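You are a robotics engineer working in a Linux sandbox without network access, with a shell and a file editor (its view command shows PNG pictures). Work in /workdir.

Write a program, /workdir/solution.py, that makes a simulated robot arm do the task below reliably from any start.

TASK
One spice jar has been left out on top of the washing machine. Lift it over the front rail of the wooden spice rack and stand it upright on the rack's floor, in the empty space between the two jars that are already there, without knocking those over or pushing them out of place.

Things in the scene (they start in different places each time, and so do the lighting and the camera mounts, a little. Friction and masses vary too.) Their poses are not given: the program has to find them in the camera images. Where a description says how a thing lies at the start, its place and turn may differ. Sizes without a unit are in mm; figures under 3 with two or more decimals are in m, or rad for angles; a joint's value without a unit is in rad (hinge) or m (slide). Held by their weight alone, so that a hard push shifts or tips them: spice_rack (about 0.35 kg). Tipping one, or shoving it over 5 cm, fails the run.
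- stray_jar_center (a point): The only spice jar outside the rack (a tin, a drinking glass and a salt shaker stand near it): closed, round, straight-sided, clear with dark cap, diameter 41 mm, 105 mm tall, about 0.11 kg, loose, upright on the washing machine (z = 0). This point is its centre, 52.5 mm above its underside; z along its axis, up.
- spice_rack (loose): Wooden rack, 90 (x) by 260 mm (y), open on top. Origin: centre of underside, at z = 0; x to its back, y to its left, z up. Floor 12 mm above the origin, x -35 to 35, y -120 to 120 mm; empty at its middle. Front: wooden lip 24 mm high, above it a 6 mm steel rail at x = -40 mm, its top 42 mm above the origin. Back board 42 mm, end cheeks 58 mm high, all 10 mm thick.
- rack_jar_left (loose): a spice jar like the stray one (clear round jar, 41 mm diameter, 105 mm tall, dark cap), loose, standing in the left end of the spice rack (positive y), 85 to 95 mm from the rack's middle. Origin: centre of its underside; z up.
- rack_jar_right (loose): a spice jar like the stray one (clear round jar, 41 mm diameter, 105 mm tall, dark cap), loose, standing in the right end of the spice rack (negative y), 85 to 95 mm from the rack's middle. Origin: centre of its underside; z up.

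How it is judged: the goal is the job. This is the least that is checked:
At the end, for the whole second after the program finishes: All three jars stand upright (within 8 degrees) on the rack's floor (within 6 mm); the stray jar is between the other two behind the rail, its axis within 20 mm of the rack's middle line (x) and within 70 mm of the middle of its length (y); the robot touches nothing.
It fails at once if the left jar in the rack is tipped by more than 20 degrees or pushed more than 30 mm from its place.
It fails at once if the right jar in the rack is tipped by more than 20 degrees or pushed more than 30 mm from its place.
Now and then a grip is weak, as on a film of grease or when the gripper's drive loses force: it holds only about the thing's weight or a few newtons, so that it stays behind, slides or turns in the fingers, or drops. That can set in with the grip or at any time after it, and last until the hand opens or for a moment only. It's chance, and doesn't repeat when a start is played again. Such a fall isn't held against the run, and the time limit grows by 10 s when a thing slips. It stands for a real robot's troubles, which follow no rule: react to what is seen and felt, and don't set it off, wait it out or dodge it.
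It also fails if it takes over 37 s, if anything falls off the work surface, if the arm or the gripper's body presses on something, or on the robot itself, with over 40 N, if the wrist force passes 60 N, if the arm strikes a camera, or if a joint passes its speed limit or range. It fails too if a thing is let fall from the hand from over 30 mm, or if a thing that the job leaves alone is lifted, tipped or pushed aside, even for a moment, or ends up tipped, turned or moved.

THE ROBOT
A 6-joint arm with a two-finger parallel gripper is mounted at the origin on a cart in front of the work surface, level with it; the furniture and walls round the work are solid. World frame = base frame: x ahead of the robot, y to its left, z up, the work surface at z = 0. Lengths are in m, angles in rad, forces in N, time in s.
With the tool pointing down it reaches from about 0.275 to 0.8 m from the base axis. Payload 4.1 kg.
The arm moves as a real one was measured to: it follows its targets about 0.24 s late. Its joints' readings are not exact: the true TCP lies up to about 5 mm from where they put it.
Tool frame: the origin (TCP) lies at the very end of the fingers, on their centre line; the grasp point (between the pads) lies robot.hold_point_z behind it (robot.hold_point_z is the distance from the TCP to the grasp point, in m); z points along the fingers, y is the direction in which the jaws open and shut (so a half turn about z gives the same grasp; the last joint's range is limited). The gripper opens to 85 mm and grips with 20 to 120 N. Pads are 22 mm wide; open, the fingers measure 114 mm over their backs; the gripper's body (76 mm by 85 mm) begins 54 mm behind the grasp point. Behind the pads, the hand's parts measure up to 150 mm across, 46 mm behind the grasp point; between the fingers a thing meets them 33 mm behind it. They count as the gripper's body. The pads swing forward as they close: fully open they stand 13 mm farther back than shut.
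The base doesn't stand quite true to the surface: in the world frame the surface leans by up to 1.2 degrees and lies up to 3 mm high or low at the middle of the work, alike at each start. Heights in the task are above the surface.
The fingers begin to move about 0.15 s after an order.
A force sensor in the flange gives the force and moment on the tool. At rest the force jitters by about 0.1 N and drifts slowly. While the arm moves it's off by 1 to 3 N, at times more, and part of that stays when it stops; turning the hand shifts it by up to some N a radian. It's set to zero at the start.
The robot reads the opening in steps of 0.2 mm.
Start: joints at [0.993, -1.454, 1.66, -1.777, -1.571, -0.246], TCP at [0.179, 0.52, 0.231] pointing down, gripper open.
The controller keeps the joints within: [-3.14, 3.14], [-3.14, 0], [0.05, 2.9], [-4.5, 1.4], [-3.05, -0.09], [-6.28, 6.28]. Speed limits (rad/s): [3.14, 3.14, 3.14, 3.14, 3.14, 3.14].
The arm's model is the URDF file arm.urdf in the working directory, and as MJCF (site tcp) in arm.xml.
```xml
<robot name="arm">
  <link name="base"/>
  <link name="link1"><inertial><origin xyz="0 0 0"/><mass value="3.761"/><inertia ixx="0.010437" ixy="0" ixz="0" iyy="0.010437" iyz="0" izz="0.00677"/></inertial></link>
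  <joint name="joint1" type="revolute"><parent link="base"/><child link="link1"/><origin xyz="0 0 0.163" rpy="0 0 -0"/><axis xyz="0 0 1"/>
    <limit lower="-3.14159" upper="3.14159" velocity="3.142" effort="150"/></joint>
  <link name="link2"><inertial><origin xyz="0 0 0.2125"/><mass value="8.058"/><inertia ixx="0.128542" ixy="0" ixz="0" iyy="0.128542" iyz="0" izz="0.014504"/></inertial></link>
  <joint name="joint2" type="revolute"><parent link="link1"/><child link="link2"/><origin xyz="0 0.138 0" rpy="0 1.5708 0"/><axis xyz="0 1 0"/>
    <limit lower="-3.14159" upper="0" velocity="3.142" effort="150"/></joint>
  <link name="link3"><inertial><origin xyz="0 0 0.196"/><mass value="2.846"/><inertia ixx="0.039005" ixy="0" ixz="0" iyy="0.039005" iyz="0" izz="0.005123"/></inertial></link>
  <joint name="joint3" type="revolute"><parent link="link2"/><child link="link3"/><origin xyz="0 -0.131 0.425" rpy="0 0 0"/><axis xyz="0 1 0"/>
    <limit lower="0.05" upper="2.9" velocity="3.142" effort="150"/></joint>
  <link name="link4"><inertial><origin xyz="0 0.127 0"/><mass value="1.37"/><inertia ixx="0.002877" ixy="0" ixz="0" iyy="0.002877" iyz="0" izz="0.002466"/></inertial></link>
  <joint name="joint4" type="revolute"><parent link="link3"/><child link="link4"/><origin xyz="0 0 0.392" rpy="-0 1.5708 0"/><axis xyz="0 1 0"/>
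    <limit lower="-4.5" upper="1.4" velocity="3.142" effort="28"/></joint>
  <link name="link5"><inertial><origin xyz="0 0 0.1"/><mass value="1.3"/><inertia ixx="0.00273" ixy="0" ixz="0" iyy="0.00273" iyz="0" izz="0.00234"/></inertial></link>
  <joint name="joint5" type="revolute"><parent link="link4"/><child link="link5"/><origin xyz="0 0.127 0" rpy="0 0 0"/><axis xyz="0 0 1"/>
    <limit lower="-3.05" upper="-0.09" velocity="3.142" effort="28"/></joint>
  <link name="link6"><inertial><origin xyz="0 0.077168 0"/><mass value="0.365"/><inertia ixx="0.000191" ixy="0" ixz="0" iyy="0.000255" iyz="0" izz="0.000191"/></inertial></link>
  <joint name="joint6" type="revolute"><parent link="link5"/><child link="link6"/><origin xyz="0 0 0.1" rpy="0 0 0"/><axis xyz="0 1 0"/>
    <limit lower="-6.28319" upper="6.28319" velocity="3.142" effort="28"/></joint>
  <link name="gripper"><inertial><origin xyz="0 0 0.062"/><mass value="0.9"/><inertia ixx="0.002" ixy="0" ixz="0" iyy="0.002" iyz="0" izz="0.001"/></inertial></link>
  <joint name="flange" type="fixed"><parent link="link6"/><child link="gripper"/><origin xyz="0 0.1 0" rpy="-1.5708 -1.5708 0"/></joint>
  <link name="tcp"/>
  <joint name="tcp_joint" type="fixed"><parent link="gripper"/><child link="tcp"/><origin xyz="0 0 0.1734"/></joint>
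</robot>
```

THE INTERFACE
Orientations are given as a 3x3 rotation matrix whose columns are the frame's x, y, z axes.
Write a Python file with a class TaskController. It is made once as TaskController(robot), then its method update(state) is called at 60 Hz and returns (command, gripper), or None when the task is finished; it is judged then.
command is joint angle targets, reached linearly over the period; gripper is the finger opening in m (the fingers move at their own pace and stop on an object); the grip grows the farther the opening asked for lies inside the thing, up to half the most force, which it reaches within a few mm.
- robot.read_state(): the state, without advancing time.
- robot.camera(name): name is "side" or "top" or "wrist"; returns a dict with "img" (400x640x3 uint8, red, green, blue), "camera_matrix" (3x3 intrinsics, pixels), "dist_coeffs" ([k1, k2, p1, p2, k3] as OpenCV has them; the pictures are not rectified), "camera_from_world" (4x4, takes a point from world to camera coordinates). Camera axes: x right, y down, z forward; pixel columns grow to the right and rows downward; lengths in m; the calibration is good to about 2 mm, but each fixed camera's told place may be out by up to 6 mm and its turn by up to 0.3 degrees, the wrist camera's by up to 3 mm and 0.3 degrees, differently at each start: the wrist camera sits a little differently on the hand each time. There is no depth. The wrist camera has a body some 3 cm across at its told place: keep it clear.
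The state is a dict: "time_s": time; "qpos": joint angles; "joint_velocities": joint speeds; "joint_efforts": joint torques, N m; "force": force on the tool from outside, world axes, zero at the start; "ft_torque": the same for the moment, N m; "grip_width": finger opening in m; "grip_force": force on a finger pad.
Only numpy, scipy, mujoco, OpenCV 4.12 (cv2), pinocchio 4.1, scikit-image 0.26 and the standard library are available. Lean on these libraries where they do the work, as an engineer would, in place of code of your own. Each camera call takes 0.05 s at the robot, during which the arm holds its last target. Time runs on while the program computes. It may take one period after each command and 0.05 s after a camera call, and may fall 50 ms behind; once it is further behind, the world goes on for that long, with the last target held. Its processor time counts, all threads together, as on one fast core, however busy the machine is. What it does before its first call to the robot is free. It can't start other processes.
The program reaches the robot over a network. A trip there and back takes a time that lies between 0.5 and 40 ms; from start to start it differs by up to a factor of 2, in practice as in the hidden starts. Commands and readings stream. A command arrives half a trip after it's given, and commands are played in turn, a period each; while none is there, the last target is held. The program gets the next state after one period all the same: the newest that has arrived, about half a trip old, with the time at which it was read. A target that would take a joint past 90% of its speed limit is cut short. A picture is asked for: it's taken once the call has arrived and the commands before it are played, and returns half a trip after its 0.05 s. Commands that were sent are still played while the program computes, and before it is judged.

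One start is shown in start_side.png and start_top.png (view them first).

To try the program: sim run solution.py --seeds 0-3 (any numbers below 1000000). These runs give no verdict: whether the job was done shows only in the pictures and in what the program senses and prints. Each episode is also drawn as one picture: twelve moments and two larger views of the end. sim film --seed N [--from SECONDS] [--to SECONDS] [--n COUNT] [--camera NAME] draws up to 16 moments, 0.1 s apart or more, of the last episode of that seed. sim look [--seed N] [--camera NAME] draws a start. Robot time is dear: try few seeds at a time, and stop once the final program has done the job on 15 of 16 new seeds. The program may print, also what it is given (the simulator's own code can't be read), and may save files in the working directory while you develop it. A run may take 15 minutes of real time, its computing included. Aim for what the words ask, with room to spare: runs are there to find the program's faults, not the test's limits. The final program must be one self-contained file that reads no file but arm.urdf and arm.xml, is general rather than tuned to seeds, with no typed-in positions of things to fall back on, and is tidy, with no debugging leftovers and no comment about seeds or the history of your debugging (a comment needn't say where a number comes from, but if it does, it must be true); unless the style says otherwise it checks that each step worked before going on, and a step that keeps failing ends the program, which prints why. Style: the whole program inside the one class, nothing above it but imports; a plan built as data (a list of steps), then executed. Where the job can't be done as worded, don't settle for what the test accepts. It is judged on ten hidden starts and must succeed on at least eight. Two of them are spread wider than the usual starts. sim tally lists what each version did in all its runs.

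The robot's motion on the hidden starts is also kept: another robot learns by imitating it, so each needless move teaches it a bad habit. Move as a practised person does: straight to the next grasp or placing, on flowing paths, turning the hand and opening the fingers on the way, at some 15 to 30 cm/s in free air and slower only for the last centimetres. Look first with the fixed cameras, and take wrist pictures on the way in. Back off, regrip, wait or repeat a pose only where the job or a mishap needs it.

View /workdir/start_side.png

View /workdir/start_top.png

```bash
cd /workdir; ls -la; cat arm.xml; sim --help; nproc
```

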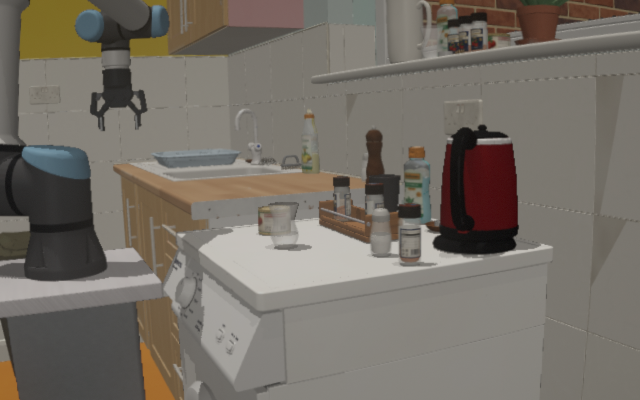

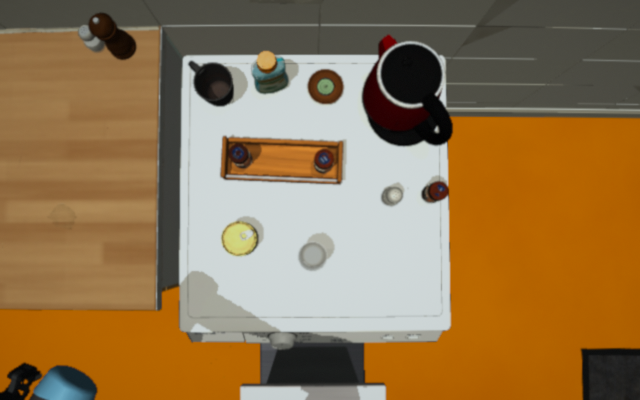

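```text
total 508
drwxr-xr-x  3 agent agent   4096 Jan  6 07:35 .
drwxr-xr-x 23 root  root    4096 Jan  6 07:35 ..
-rw-r--r--  1 agent agent   2853 Jan  1  1970 arm.urdf
-rw-r--r--  1 agent agent   1908 Jan  1  1970 arm.xml
drwxr-xr-x  2 agent agent   4096 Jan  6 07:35 pics
-rw-r--r--  1 agent agent 260283 Jan  1  1970 start_side.png
-rw-r--r--  1 agent agent 234753 Jan  1  1970 start_top.png
<mujoco model="arm">
  <compiler angle="radian" eulerseq="XYZ"/>
  <worldbody>
    <body name="link1" pos="0 0 0.163" euler="0 0 -0">
      <joint name="joint1" axis="0 0 1" range="-3.14159 3.14159" armature="2.92"/>
      <inertial pos="0 0 0" mass="3.761" fullinertia="0.010437 0.010437 0.00677 0 0 0"/>
      <body name="link2" pos="0 0.138 0" euler="0 1.5708 0">
        <joint name="joint2" axis="0 1 0" range="-3.14159 0" armature="2.92"/>
        <inertial pos="0 0 0.2125" mass="8.058" fullinertia="0.128542 0.128542 0.014504 0 0 0"/>
        <body name="link3" pos="0 -0.131 0.425" euler="0 0 0">
          <joint name="joint3" axis="0 1 0" range="0.05 2.9" armature="2.59"/>
          <inertial pos="0 0 0.196" mass="2.846" fullinertia="0.039005 0.039005 0.005123 0 0 0"/>
          <body name="link4" pos="0 0 0.392" euler="-0 1.5708 0">
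            <joint name="joint4" axis="0 1 0" range="-4.5 1.4" armature="0.302"/>
            <inertial pos="0 0.127 0" mass="1.37" fullinertia="0.002877 0.002877 0.002466 0 0 0"/>
            <body name="link5" pos="0 0.127 0" euler="0 0 0">
              <joint name="joint5" axis="0 0 1" range="-3.05 -0.09" armature="0.297"/>
              <inertial pos="0 0 0.1" mass="1.3" fullinertia="0.00273 0.00273 0.00234 0 0 0"/>
              <body name="link6" pos="0 0 0.1" euler="0 0 0">
                <joint name="joint6" axis="0 1 0" range="-6.28319 6.28319" armature="0.292"/>
                <inertial pos="0 0.077168 0" mass="0.365" fullinertia="0.000191 0.000255 0.000191 0 0 0"/>
                <body name="gripper" pos="0 0.1 0" euler="-1.5708 -1.5708 0">
                  <inertial pos="0 0 0.062" mass="0.9" diaginertia="0.002 0.002 0.001"/>
                  <site name="tcp" pos="0 0 0.1734"/>
                </body>
              </body>
            </body>
          </body>
        </body>
      </body>
    </body>
  </worldbody>
</mujoco>usage: sim [-h] {run,look,film,tally} ...

positional arguments:
  {run,look,film,tally}

options:
  -h, --help            show this help message and exit
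4
```

```bash
cd /workdir; for c in run look film tally; do sim $c --help; done; ls pics; for s in 0 1 2 3; do sim look --seed $s; done; sim look --seed 0 --camera wrist; ls pics
```

```text
usage: sim run [-h] [--seeds SEEDS] [--film] program

positional arguments:
  program

options:
  -h, --help     show this help message and exit
  --seeds SEEDS
  --film
usage: sim look [-h] [--seed SEED] [--camera CAMERA]

options:
  -h, --help       show this help message and exit
  --seed SEED
  --camera CAMERA
usage: sim film [-h] [--seed SEED] [--from START] [--to STOP] [--n N]
                [--camera CAMERA]

options:
  -h, --help       show this help message and exit
  --seed SEED
  --from START
  --to STOP
  --n N
  --camera CAMERA
usage: sim tally [-h] [program]

positional arguments:
  program

options:
  -h, --help  show this help message and exit
picture: /workdir/pics/look_1.png
picture: /workdir/pics/look_2.png
picture: /workdir/pics/look_3.png
picture: /workdir/pics/look_4.png
picture: /workdir/pics/look_5.png
look_1.png
look_2.png
look_3.png
look_4.png
look_5.png
```

View /workdir/pics/look_1.png

View /workdir/pics/look_2.png

View /workdir/pics/look_5.png

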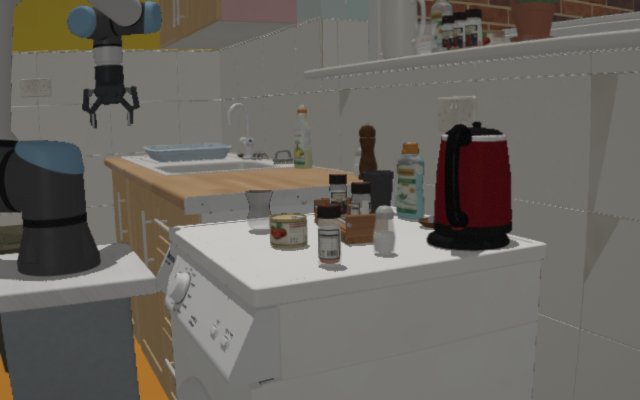

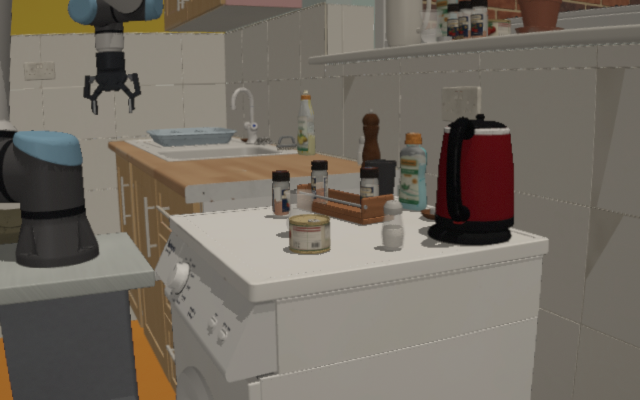

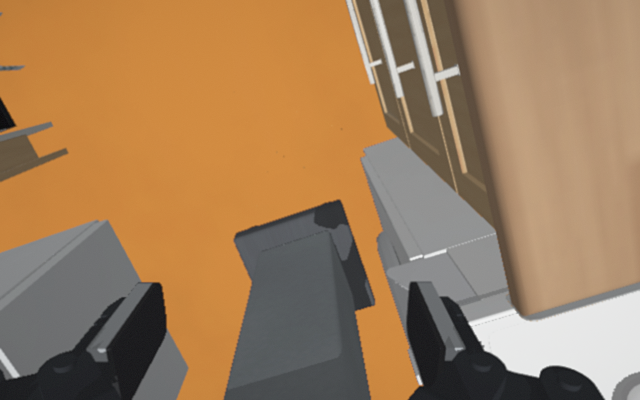

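```bash
cd /workdir; mkdir -p dev data; cat > dev/cap.py <<'E'
import pickle, time, os, numpy as np
class TaskController:
    def __init__(s, robot):
        s.r=robot
    def update(s, st):
        d={n:s.r.camera(n) for n in ("top","side","wrist")}
        d['state']=st; d['hold']=s.r.hold_point_z
        n=len(os.listdir('/workdir/data'))
        pickle.dump(d,open(f'/workdir/data/c_{time.time():.3f}.pkl','wb'))
        print(n, [a for a in dir(s.r) if a[0]!='_'])
        return None
E
time sim run dev/cap.py --seeds 0-11; ls data
```

```text
seed 0: ran (1.47 s)
  peaks (forces smoothed over 0.04 s; joint_speed as a share of its limit): {'wrist_N': 0.02, 'joint_speed': 0.0}
  printed:
    2 ['IKError', 'camera', 'hold_point_z', 'read_state']
seed 1: ran (1.47 s)
  peaks (forces smoothed over 0.04 s; joint_speed as a share of its limit): {'wrist_N': 0.02, 'joint_speed': 0.0}
  printed:
    1 ['IKError', 'camera', 'hold_point_z', 'read_state']
seed 2: ran (1.47 s)
  peaks (forces smoothed over 0.04 s; joint_speed as a share of its limit): {'wrist_N': 0.02, 'joint_speed': 0.0}
  printed:
    3 ['IKError', 'camera', 'hold_point_z', 'read_state']
seed 3: ran (1.47 s)
  peaks (forces smoothed over 0.04 s; joint_speed as a share of its limit): {'wrist_N': 0.02, 'joint_speed': 0.0}
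  printed:
    0 ['IKError', 'camera', 'hold_point_z', 'read_state']
seed 4: ran (1.49 s)
  peaks (forces smoothed over 0.04 s; joint_speed as a share of its limit): {'wrist_N': 0.02, 'joint_speed': 0.0}
  printed:
    5 ['IKError', 'camera', 'hold_point_z', 'read_state']
seed 5: ran (1.47 s)
  peaks (forces smoothed over 0.04 s; joint_speed as a share of its limit): {'wrist_N': 0.02, 'joint_speed': 0.0}
  printed:
    4 ['IKError', 'camera', 'hold_point_z', 'read_state']
seed 6: ran (1.47 s)
  peaks (forces smoothed over 0.04 s; joint_speed as a share of its limit): {'wrist_N': 0.02, 'joint_speed': 0.0}
  printed:
    6 ['IKError', 'camera', 'hold_point_z', 'read_state']
seed 7: ran (1.47 s)
  peaks (forces smoothed over 0.04 s; joint_speed as a share of its limit): {'wrist_N': 0.02, 'joint_speed': 0.0}
  printed:
    7 ['IKError', 'camera', 'hold_point_z', 'read_state']
seed 8: ran (1.47 s)
  peaks (forces smoothed over 0.04 s; joint_speed as a share of its limit): {'wrist_N': 0.02, 'joint_speed': 0.0}
  printed:
    8 ['IKError', 'camera', 'hold_point_z', 'read_state']
seed 9: ran (1.48 s)
  peaks (forces smoothed over 0.04 s; joint_speed as a share of its limit): {'wrist_N': 0.02, 'joint_speed': 0.0}
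  printed:
    10 ['IKError', 'camera', 'hold_point_z', 'read_state']
seed 10: ran (1.47 s)
  peaks (forces smoothed over 0.04 s; joint_speed as a share of its limit): {'wrist_N': 0.02, 'joint_speed': 0.0}
  printed:
    9 ['IKError', 'camera', 'hold_point_z', 'read_state']
seed 11: ran (1.47 s)
  peaks (forces smoothed over 0.04 s; joint_speed as a share of its limit): {'wrist_N': 0.02, 'joint_speed': 0.0}
  printed:
    11 ['IKError', 'camera', 'hold_point_z', 'read_state']
12 run
c_1799220999.215.pkl
c_1799220999.233.pkl
c_1799220999.358.pkl
c_1799220999.959.pkl
c_1799221003.460.pkl
c_1799221003.671.pkl
c_1799221003.741.pkl
c_1799221004.753.pkl
c_1799221007.743.pkl
c_1799221007.804.pkl
c_1799221008.865.pkl
c_1799221009.425.pkl

real	0m13.623s
user	0m0.019s
sys	0m0.007s
```

```bash
cd /workdir; cat > dev/v.py <<'E'
import pickle,glob,cv2,numpy as np,os
np.set_printoptions(precision=4,suppress=True,linewidth=150)
order=[3,1,0,2,5,4,6,7,8,10,9,11]
for f,s in zip(sorted(glob.glob('data/c_*.pkl')),order): os.rename(f,f'data/s{s}.pkl')
D=[pickle.load(open(f'data/s{s}.pkl','rb')) for s in range(12)]
import mujoco
m=mujoco.MjModel.from_xml_path('arm.xml');d=mujoco.MjData(m)
for x in D[:3]:
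    print(x['hold'],x['state'])
    for n in ('top','side','wrist'):
        c=x[n];print(n,c.keys(),c['camera_matrix'],c['dist_coeffs'],np.linalg.inv(c['camera_from_world']),sep='\n')
    d.qpos[:]=x['state']['qpos'];mujoco.mj_kinematics(m,d)
    T=np.eye(4);T[:3,:3]=d.site_xmat[0].reshape(3,3);T[:3,3]=d.site_xpos[0]
    print(T);print(np.linalg.inv(T)@np.linalg.inv(x['wrist']['camera_from_world']))
for n,(a,b,c,e) in (('top',(30,350,150,480)),('side',(110,310,160,560))):
    t=[cv2.resize(x[n]['img'][a:b,c:e,::-1],None,fx=1.5,fy=1.5,interpolation=cv2.INTER_CUBIC) for x in D]
    k=4 if n=='top' else 3
    cv2.imwrite(f'pics/all_{n}.png',np.vstack([np.hstack(t[i:i+k]) for i in range(0,12,k)]))
E
python3 dev/v.py
```

View /workdir/pics/all_top.png

View /workdir/pics/all_side.png

```text
0.0187 {'time_s': 0.0, 'qpos': array([ 0.9929, -1.4535,  1.66  , -1.7773, -1.5708, -0.2461]), 'joint_velocities': array([ 0.0006, -0.0003, -0.0011, -0.    , -0.001 ,  0.0002]), 'joint_efforts': array([ -0.2788, -27.8119, -22.6538,  -2.5782,  -0.036 ,   0.0227]), 'force': array([0., 0., 0.]), 'ft_torque': array([-0.    , -0.0005,  0.0003]), 'grip_force': 0.0, 'grip_width': 0.085332}
top
dict_keys(['img', 'camera_matrix', 'dist_coeffs', 'camera_from_world'])
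[[618.9092   0.     317.1336]
 [  0.     618.9092 197.7812]
 [  0.       0.       1.    ]]
[-0.0912  0.      0.      0.      0.    ]
[[ 0.0027 -0.9992  0.0396  0.4975]
 [-1.     -0.0025  0.0056  0.0138]
 [-0.0055 -0.0396 -0.9992  1.3757]
 [ 0.      0.      0.      1.    ]]
side
dict_keys(['img', 'camera_matrix', 'dist_coeffs', 'camera_from_world'])
[[626.7111   0.     322.4399]
 [  0.     626.7111 204.6092]
 [  0.       0.       1.    ]]
[-0.1948  0.      0.      0.      0.    ]
[[ 0.8964 -0.096   0.4328 -0.0341]
 [-0.4419 -0.1171  0.8894 -1.1744]
 [-0.0347 -0.9885 -0.1474  0.2577]
 [ 0.      0.      0.      1.    ]]
wrist
dict_keys(['img', 'camera_matrix', 'dist_coeffs', 'camera_from_world'])
[[421.901    0.     316.8774]
 [  0.     421.901  194.8506]
 [  0.       0.       1.    ]]
[-0.0138  0.      0.      0.      0.    ]
[[ 0.9456 -0.3085 -0.1038  0.2174]
 [-0.3255 -0.8965 -0.3006  0.5934]
 [-0.0003  0.318  -0.9481  0.3728]
 [ 0.      0.      0.      1.    ]]
[[ 0.3257  0.9455 -0.      0.1791]
 [ 0.9455 -0.3257 -0.      0.52  ]
 [-0.      0.     -1.      0.2313]
 [ 0.      0.      0.      1.    ]]
[[ 0.0003 -0.9481 -0.318   0.0819]
 [ 1.      0.0004 -0.0002  0.0123]
 [ 0.0003 -0.318   0.9481 -0.1415]
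 [ 0.      0.      0.      1.    ]]
0.0187 {'time_s': 0.0, 'qpos': array([ 0.9929, -1.4535,  1.66  , -1.7773, -1.5708, -0.2461]), 'joint_velocities': array([-0.0001,  0.0002, -0.0009,  0.0003,  0.0009,  0.0011]), 'joint_efforts': array([ -0.2665, -27.8862, -22.6258,  -2.5698,   0.0266,   0.0528]), 'force': array([0., 0., 0.]), 'ft_torque': array([0.0058, 0.0039, 0.0022]), 'grip_force': 0.0, 'grip_width': 0.085332}
top
dict_keys(['img', 'camera_matrix', 'dist_coeffs', 'camera_from_world'])
[[618.9092   0.     317.1336]
 [  0.     618.9092 197.7812]
 [  0.       0.       1.    ]]
[-0.0912  0.      0.      0.      0.    ]
[[-0.0193 -0.9997  0.015   0.4972]
 [-0.9998  0.0193  0.0003  0.0032]
 [-0.0006 -0.015  -0.9999  1.3712]
 [ 0.      0.      0.      1.    ]]
side
dict_keys(['img', 'camera_matrix', 'dist_coeffs', 'camera_from_world'])
[[626.7111   0.     322.4399]
 [  0.     626.7111 204.6092]
 [  0.       0.       1.    ]]
[-0.1948  0.      0.      0.      0.    ]
[[ 0.9008 -0.0978  0.4231 -0.0162]
 [-0.4337 -0.1528  0.888  -1.1696]
 [-0.0222 -0.9834 -0.18    0.2807]
 [ 0.      0.      0.      1.    ]]
wrist
dict_keys(['img', 'camera_matrix', 'dist_coeffs', 'camera_from_world'])
[[421.901    0.     316.8774]
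 [  0.     421.901  194.8506]
 [  0.       0.       1.    ]]
[-0.0138  0.      0.      0.      0.    ]
[[ 0.9456 -0.3085 -0.1038  0.2174]
 [-0.3255 -0.8965 -0.3006  0.5934]
 [-0.0003  0.318  -0.9481  0.3728]
 [ 0.      0.      0.      1.    ]]
[[ 0.3257  0.9455 -0.      0.1791]
 [ 0.9455 -0.3257 -0.      0.52  ]
 [-0.      0.     -1.      0.2313]
 [ 0.      0.      0.      1.    ]]
[[ 0.0003 -0.9481 -0.318   0.0819]
 [ 1.      0.0004 -0.0002  0.0123]
 [ 0.0003 -0.318   0.9481 -0.1415]
 [ 0.      0.      0.      1.    ]]
0.0187 {'time_s': 0.0, 'qpos': array([ 0.9929, -1.4535,  1.66  , -1.7773, -1.5708, -0.2461]), 'joint_velocities': array([-0.0002, -0.0004,  0.0005,  0.0007,  0.0004, -0.0005]), 'joint_efforts': array([ -0.2786, -27.9362, -22.6561,  -2.5793,  -0.0308,  -0.0408]), 'force': array([0., 0., 0.]), 'ft_torque': array([-0.0001,  0.0008,  0.0006]), 'grip_force': 0.0, 'grip_width': 0.085332}
top
dict_keys(['img', 'camera_matrix', 'dist_coeffs', 'camera_from_world'])
[[618.9092   0.     317.1336]
 [  0.     618.9092 197.7812]
 [  0.       0.       1.    ]]
[-0.0912  0.      0.      0.      0.    ]
[[-0.0295 -0.9989  0.0374  0.4838]
 [-0.9995  0.0299  0.0098 -0.0045]
 [-0.0109 -0.0371 -0.9993  1.4001]
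 [ 0.      0.      0.      1.    ]]
side
dict_keys(['img', 'camera_matrix', 'dist_coeffs', 'camera_from_world'])
[[626.7111   0.     322.4399]
 [  0.     626.7111 204.6092]
 [  0.       0.       1.    ]]
[-0.1948  0.      0.      0.      0.    ]
[[ 0.9031 -0.0902  0.4199 -0.0112]
 [-0.4284 -0.1203  0.8955 -1.1746]
 [-0.0302 -0.9886 -0.1473  0.2757]
 [ 0.      0.      0.      1.    ]]
wrist
dict_keys(['img', 'camera_matrix', 'dist_coeffs', 'camera_from_world'])
[[421.901    0.     316.8774]
 [  0.     421.901  194.8506]
 [  0.       0.       1.    ]]
[-0.0138  0.      0.      0.      0.    ]
[[ 0.9456 -0.3085 -0.1038  0.2174]
 [-0.3255 -0.8965 -0.3006  0.5934]
 [-0.0003  0.318  -0.9481  0.3728]
 [ 0.      0.      0.      1.    ]]
[[ 0.3257  0.9455  0.      0.1791]
 [ 0.9455 -0.3257 -0.      0.52  ]
 [-0.      0.     -1.      0.2313]
 [ 0.      0.      0.      1.    ]]
[[ 0.0003 -0.9481 -0.318   0.0819]
 [ 1.      0.0004 -0.0002  0.0123]
 [ 0.0003 -0.318   0.9481 -0.1415]
 [ 0.      0.      0.      1.    ]]
```

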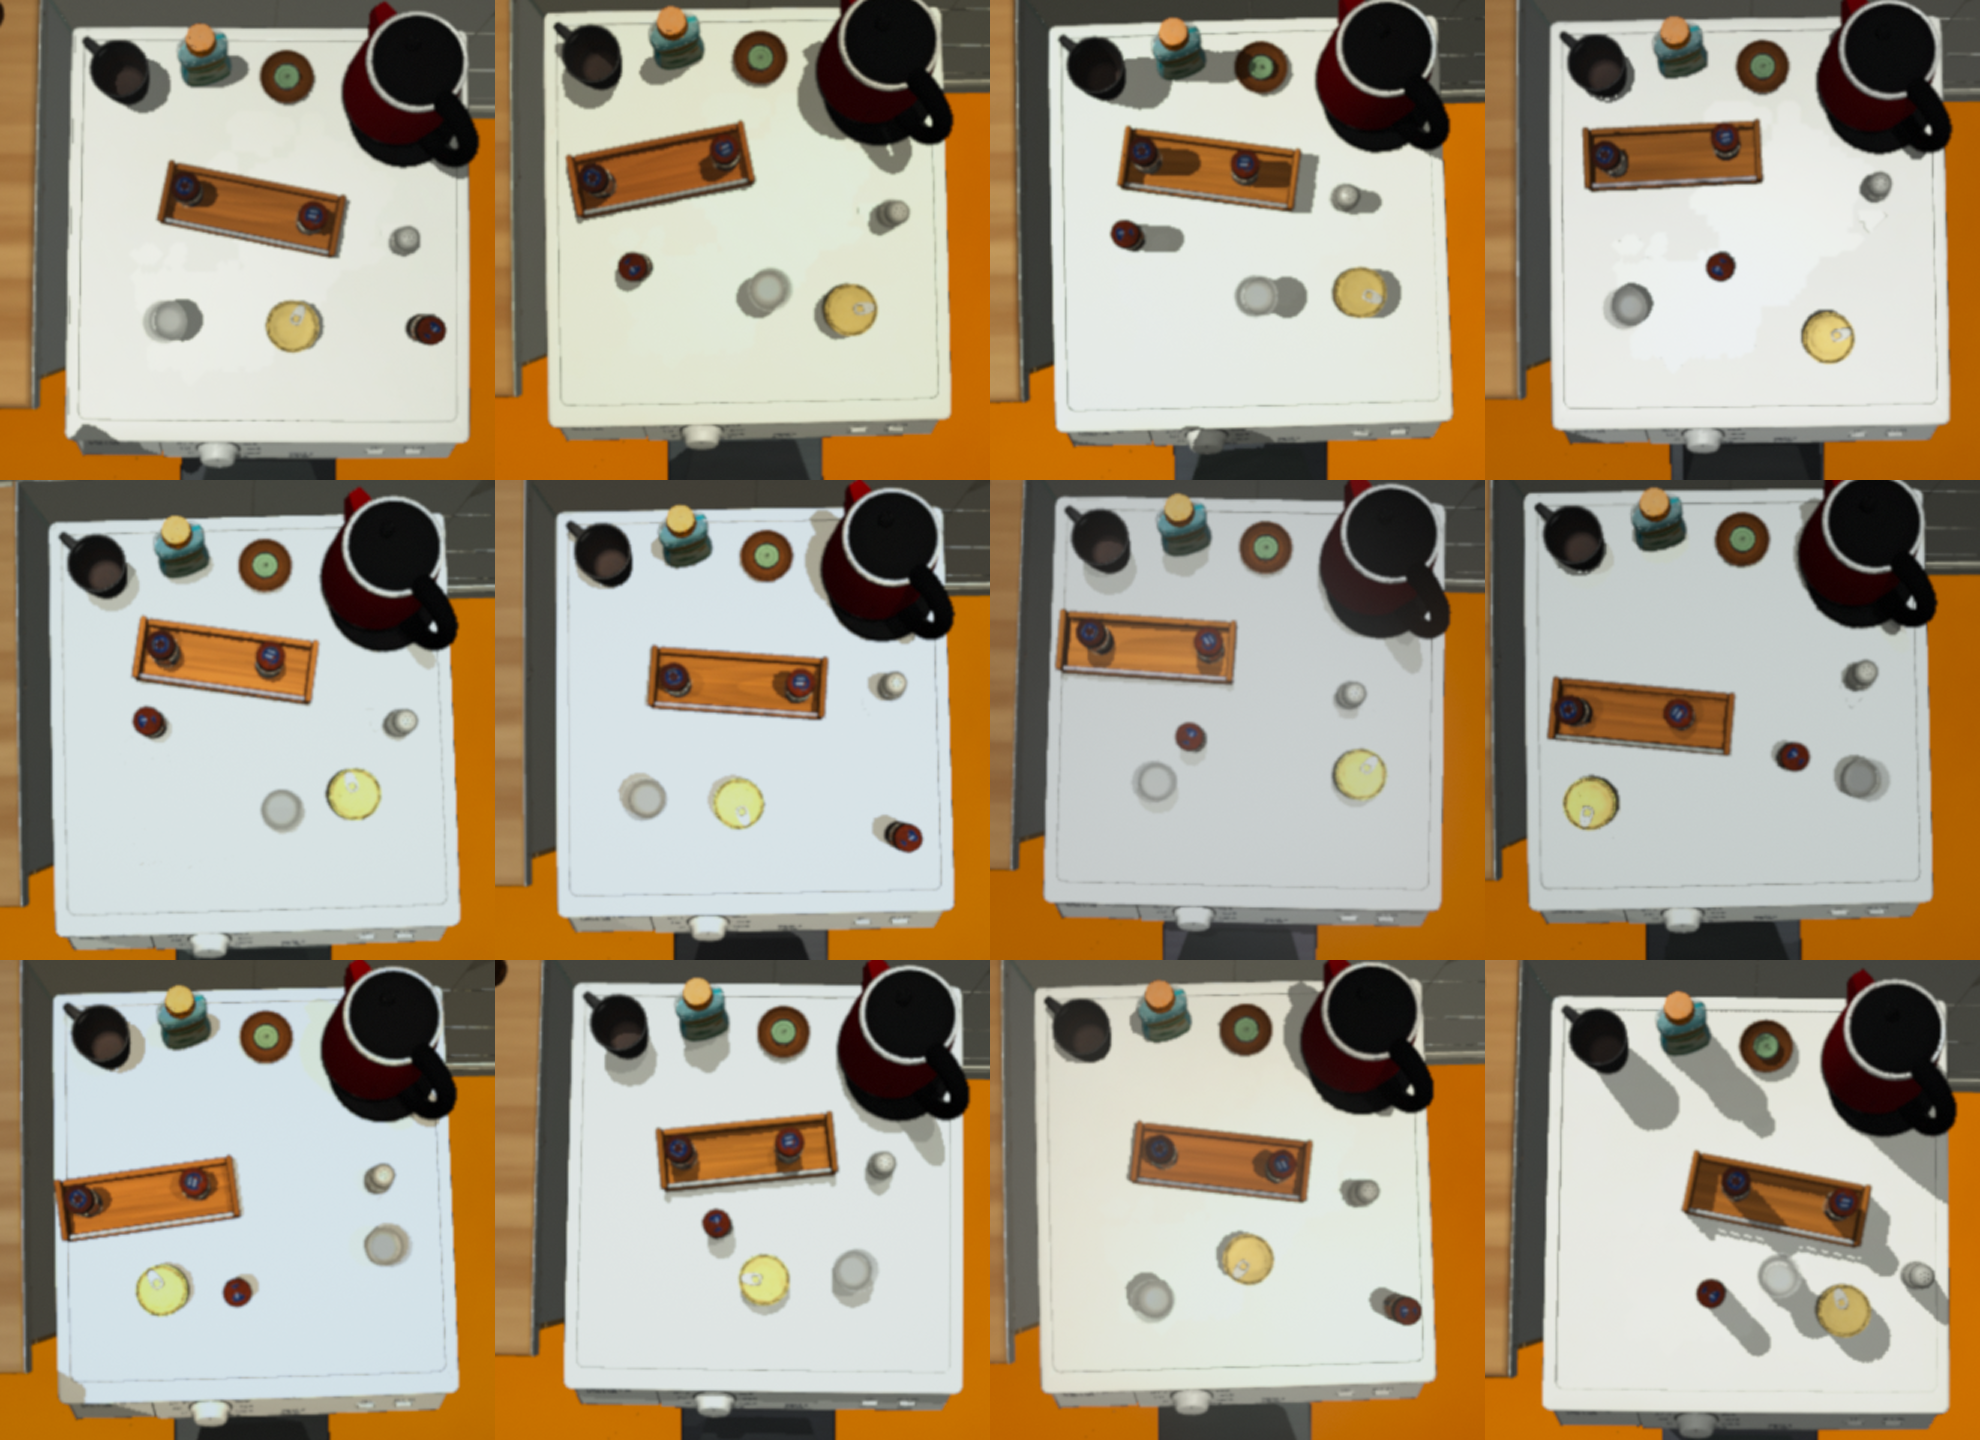

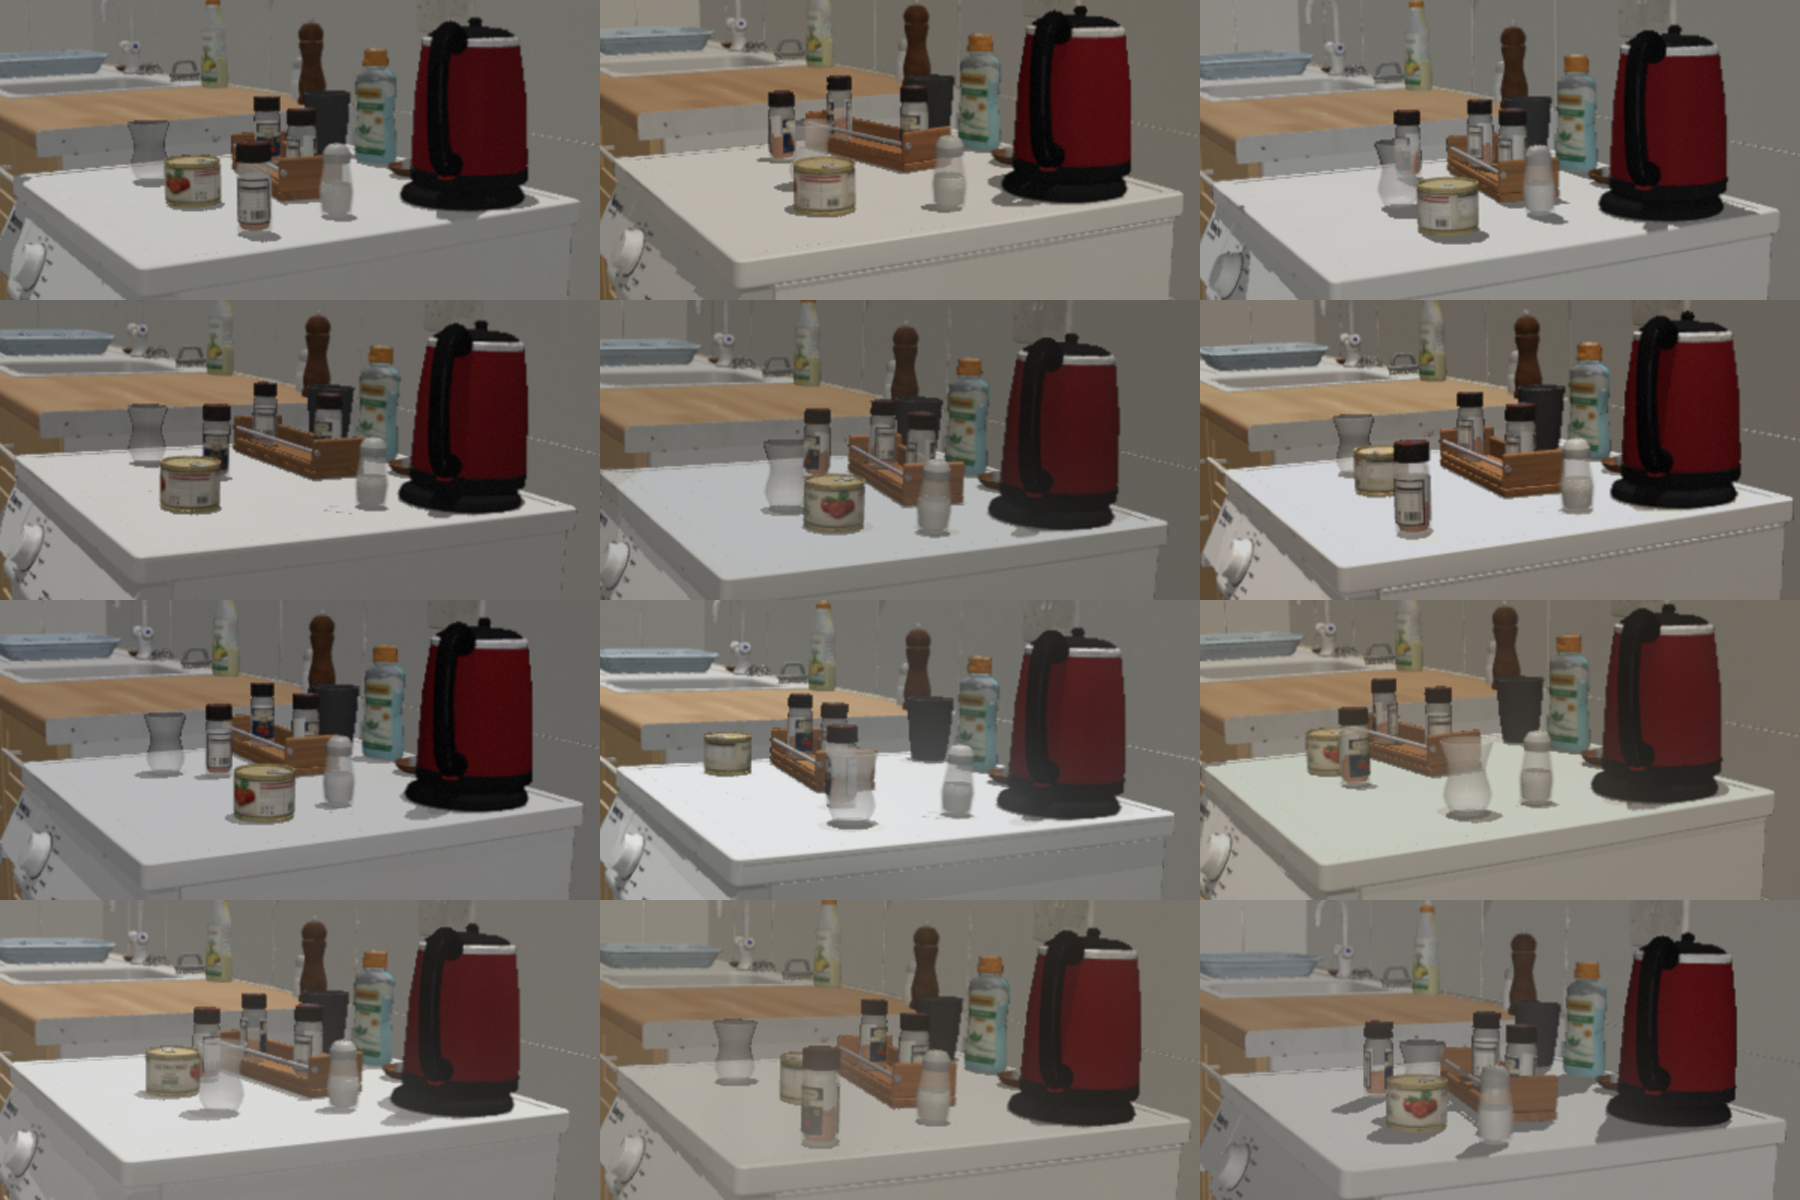

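```bash
cd /workdir; cat > dev/v2.py <<'E'
import pickle,cv2,numpy as np
np.set_printoptions(precision=3,suppress=True,linewidth=150)
D=[pickle.load(open(f'data/s{s}.pkl','rb')) for s in range(12)]
t=[cv2.resize(D[s]['top']['img'][100:290,170:470,::-1],None,fx=3.2,fy=3.2,interpolation=cv2.INTER_CUBIC) for s in (2,6,10,11)]
cv2.imwrite('pics/z.png',np.vstack([np.hstack(t[:2]),np.hstack(t[2:])]))
def ray(c,p):
    u=cv2.undistortPoints(np.array([[p]],float),c['camera_matrix'],c['dist_coeffs'])[0,0]
    T=np.linalg.inv(c['camera_from_world']);return T[:3,3],T[:3,:3]@np.r_[u,1]
c=D[0]['side']
for p in [(305,74),(639,42),(639,66),(340,88),(478,124),(410,145)]:
    o,d=ray(c,p);print(p,[o+d*(x-o[0])/d[0] for x in (0.7,0.75,0.8,0.85)])
for p in [(470,246),(259,229),(385,254),(289,247),(329,265)]:
    o,d=ray(c,p);b=o-d*o[2]/d[2];print(p,b)
for b,t in [((259,227),(259,191)),((385,252),(385,206)),((289,244),(289,216)),((329,263),(329,206))]:
    o,d=ray(c,b);B=o-d*o[2]/d[2];o,d=ray(c,t);print(B,o+d*(B[1]-o[1])/d[1])
E
python3 dev/v2.py
```

View /workdir/pics/z.png

```text
(305, 74) [array([0.7  , 0.415, 0.363]), array([0.75 , 0.523, 0.37 ]), array([0.8  , 0.632, 0.377]), array([0.85 , 0.74 , 0.384])]
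(639, 42) [array([ 0.7  , -0.647,  0.343]), array([ 0.75 , -0.611,  0.349]), array([ 0.8  , -0.575,  0.355]), array([ 0.85 , -0.539,  0.361])]
(639, 66) [array([ 0.7  , -0.646,  0.311]), array([ 0.75 , -0.61 ,  0.315]), array([ 0.8  , -0.574,  0.318]), array([ 0.85 , -0.538,  0.322])]
(340, 88) [array([0.7  , 0.211, 0.314]), array([0.75 , 0.306, 0.318]), array([0.8  , 0.4  , 0.322]), array([0.85 , 0.495, 0.326])]
(478, 124) [array([ 0.7  , -0.307,  0.228]), array([ 0.75 , -0.248,  0.226]), array([ 0.8  , -0.189,  0.224]), array([ 0.85 , -0.13 ,  0.222])]
(410, 145) [array([ 0.7  , -0.091,  0.183]), array([ 0.75 , -0.017,  0.178]), array([0.8  , 0.057, 0.173]), array([0.85 , 0.131, 0.168])]
(470, 246) [ 0.709 -0.273  0.   ]
(259, 229) [0.443 0.138 0.   ]
(385, 254) [ 0.545 -0.234  0.   ]
(289, 247) [ 0.425 -0.077  0.   ]
(329, 265) [ 0.425 -0.249  0.   ]
[0.452 0.162 0.   ] [0.457 0.162 0.083]
[ 0.554 -0.221  0.   ] [ 0.556 -0.221  0.085]
[ 0.436 -0.051  0.   ] [ 0.438 -0.051  0.056]
[ 0.431 -0.237  0.   ] [ 0.435 -0.237  0.099]
```

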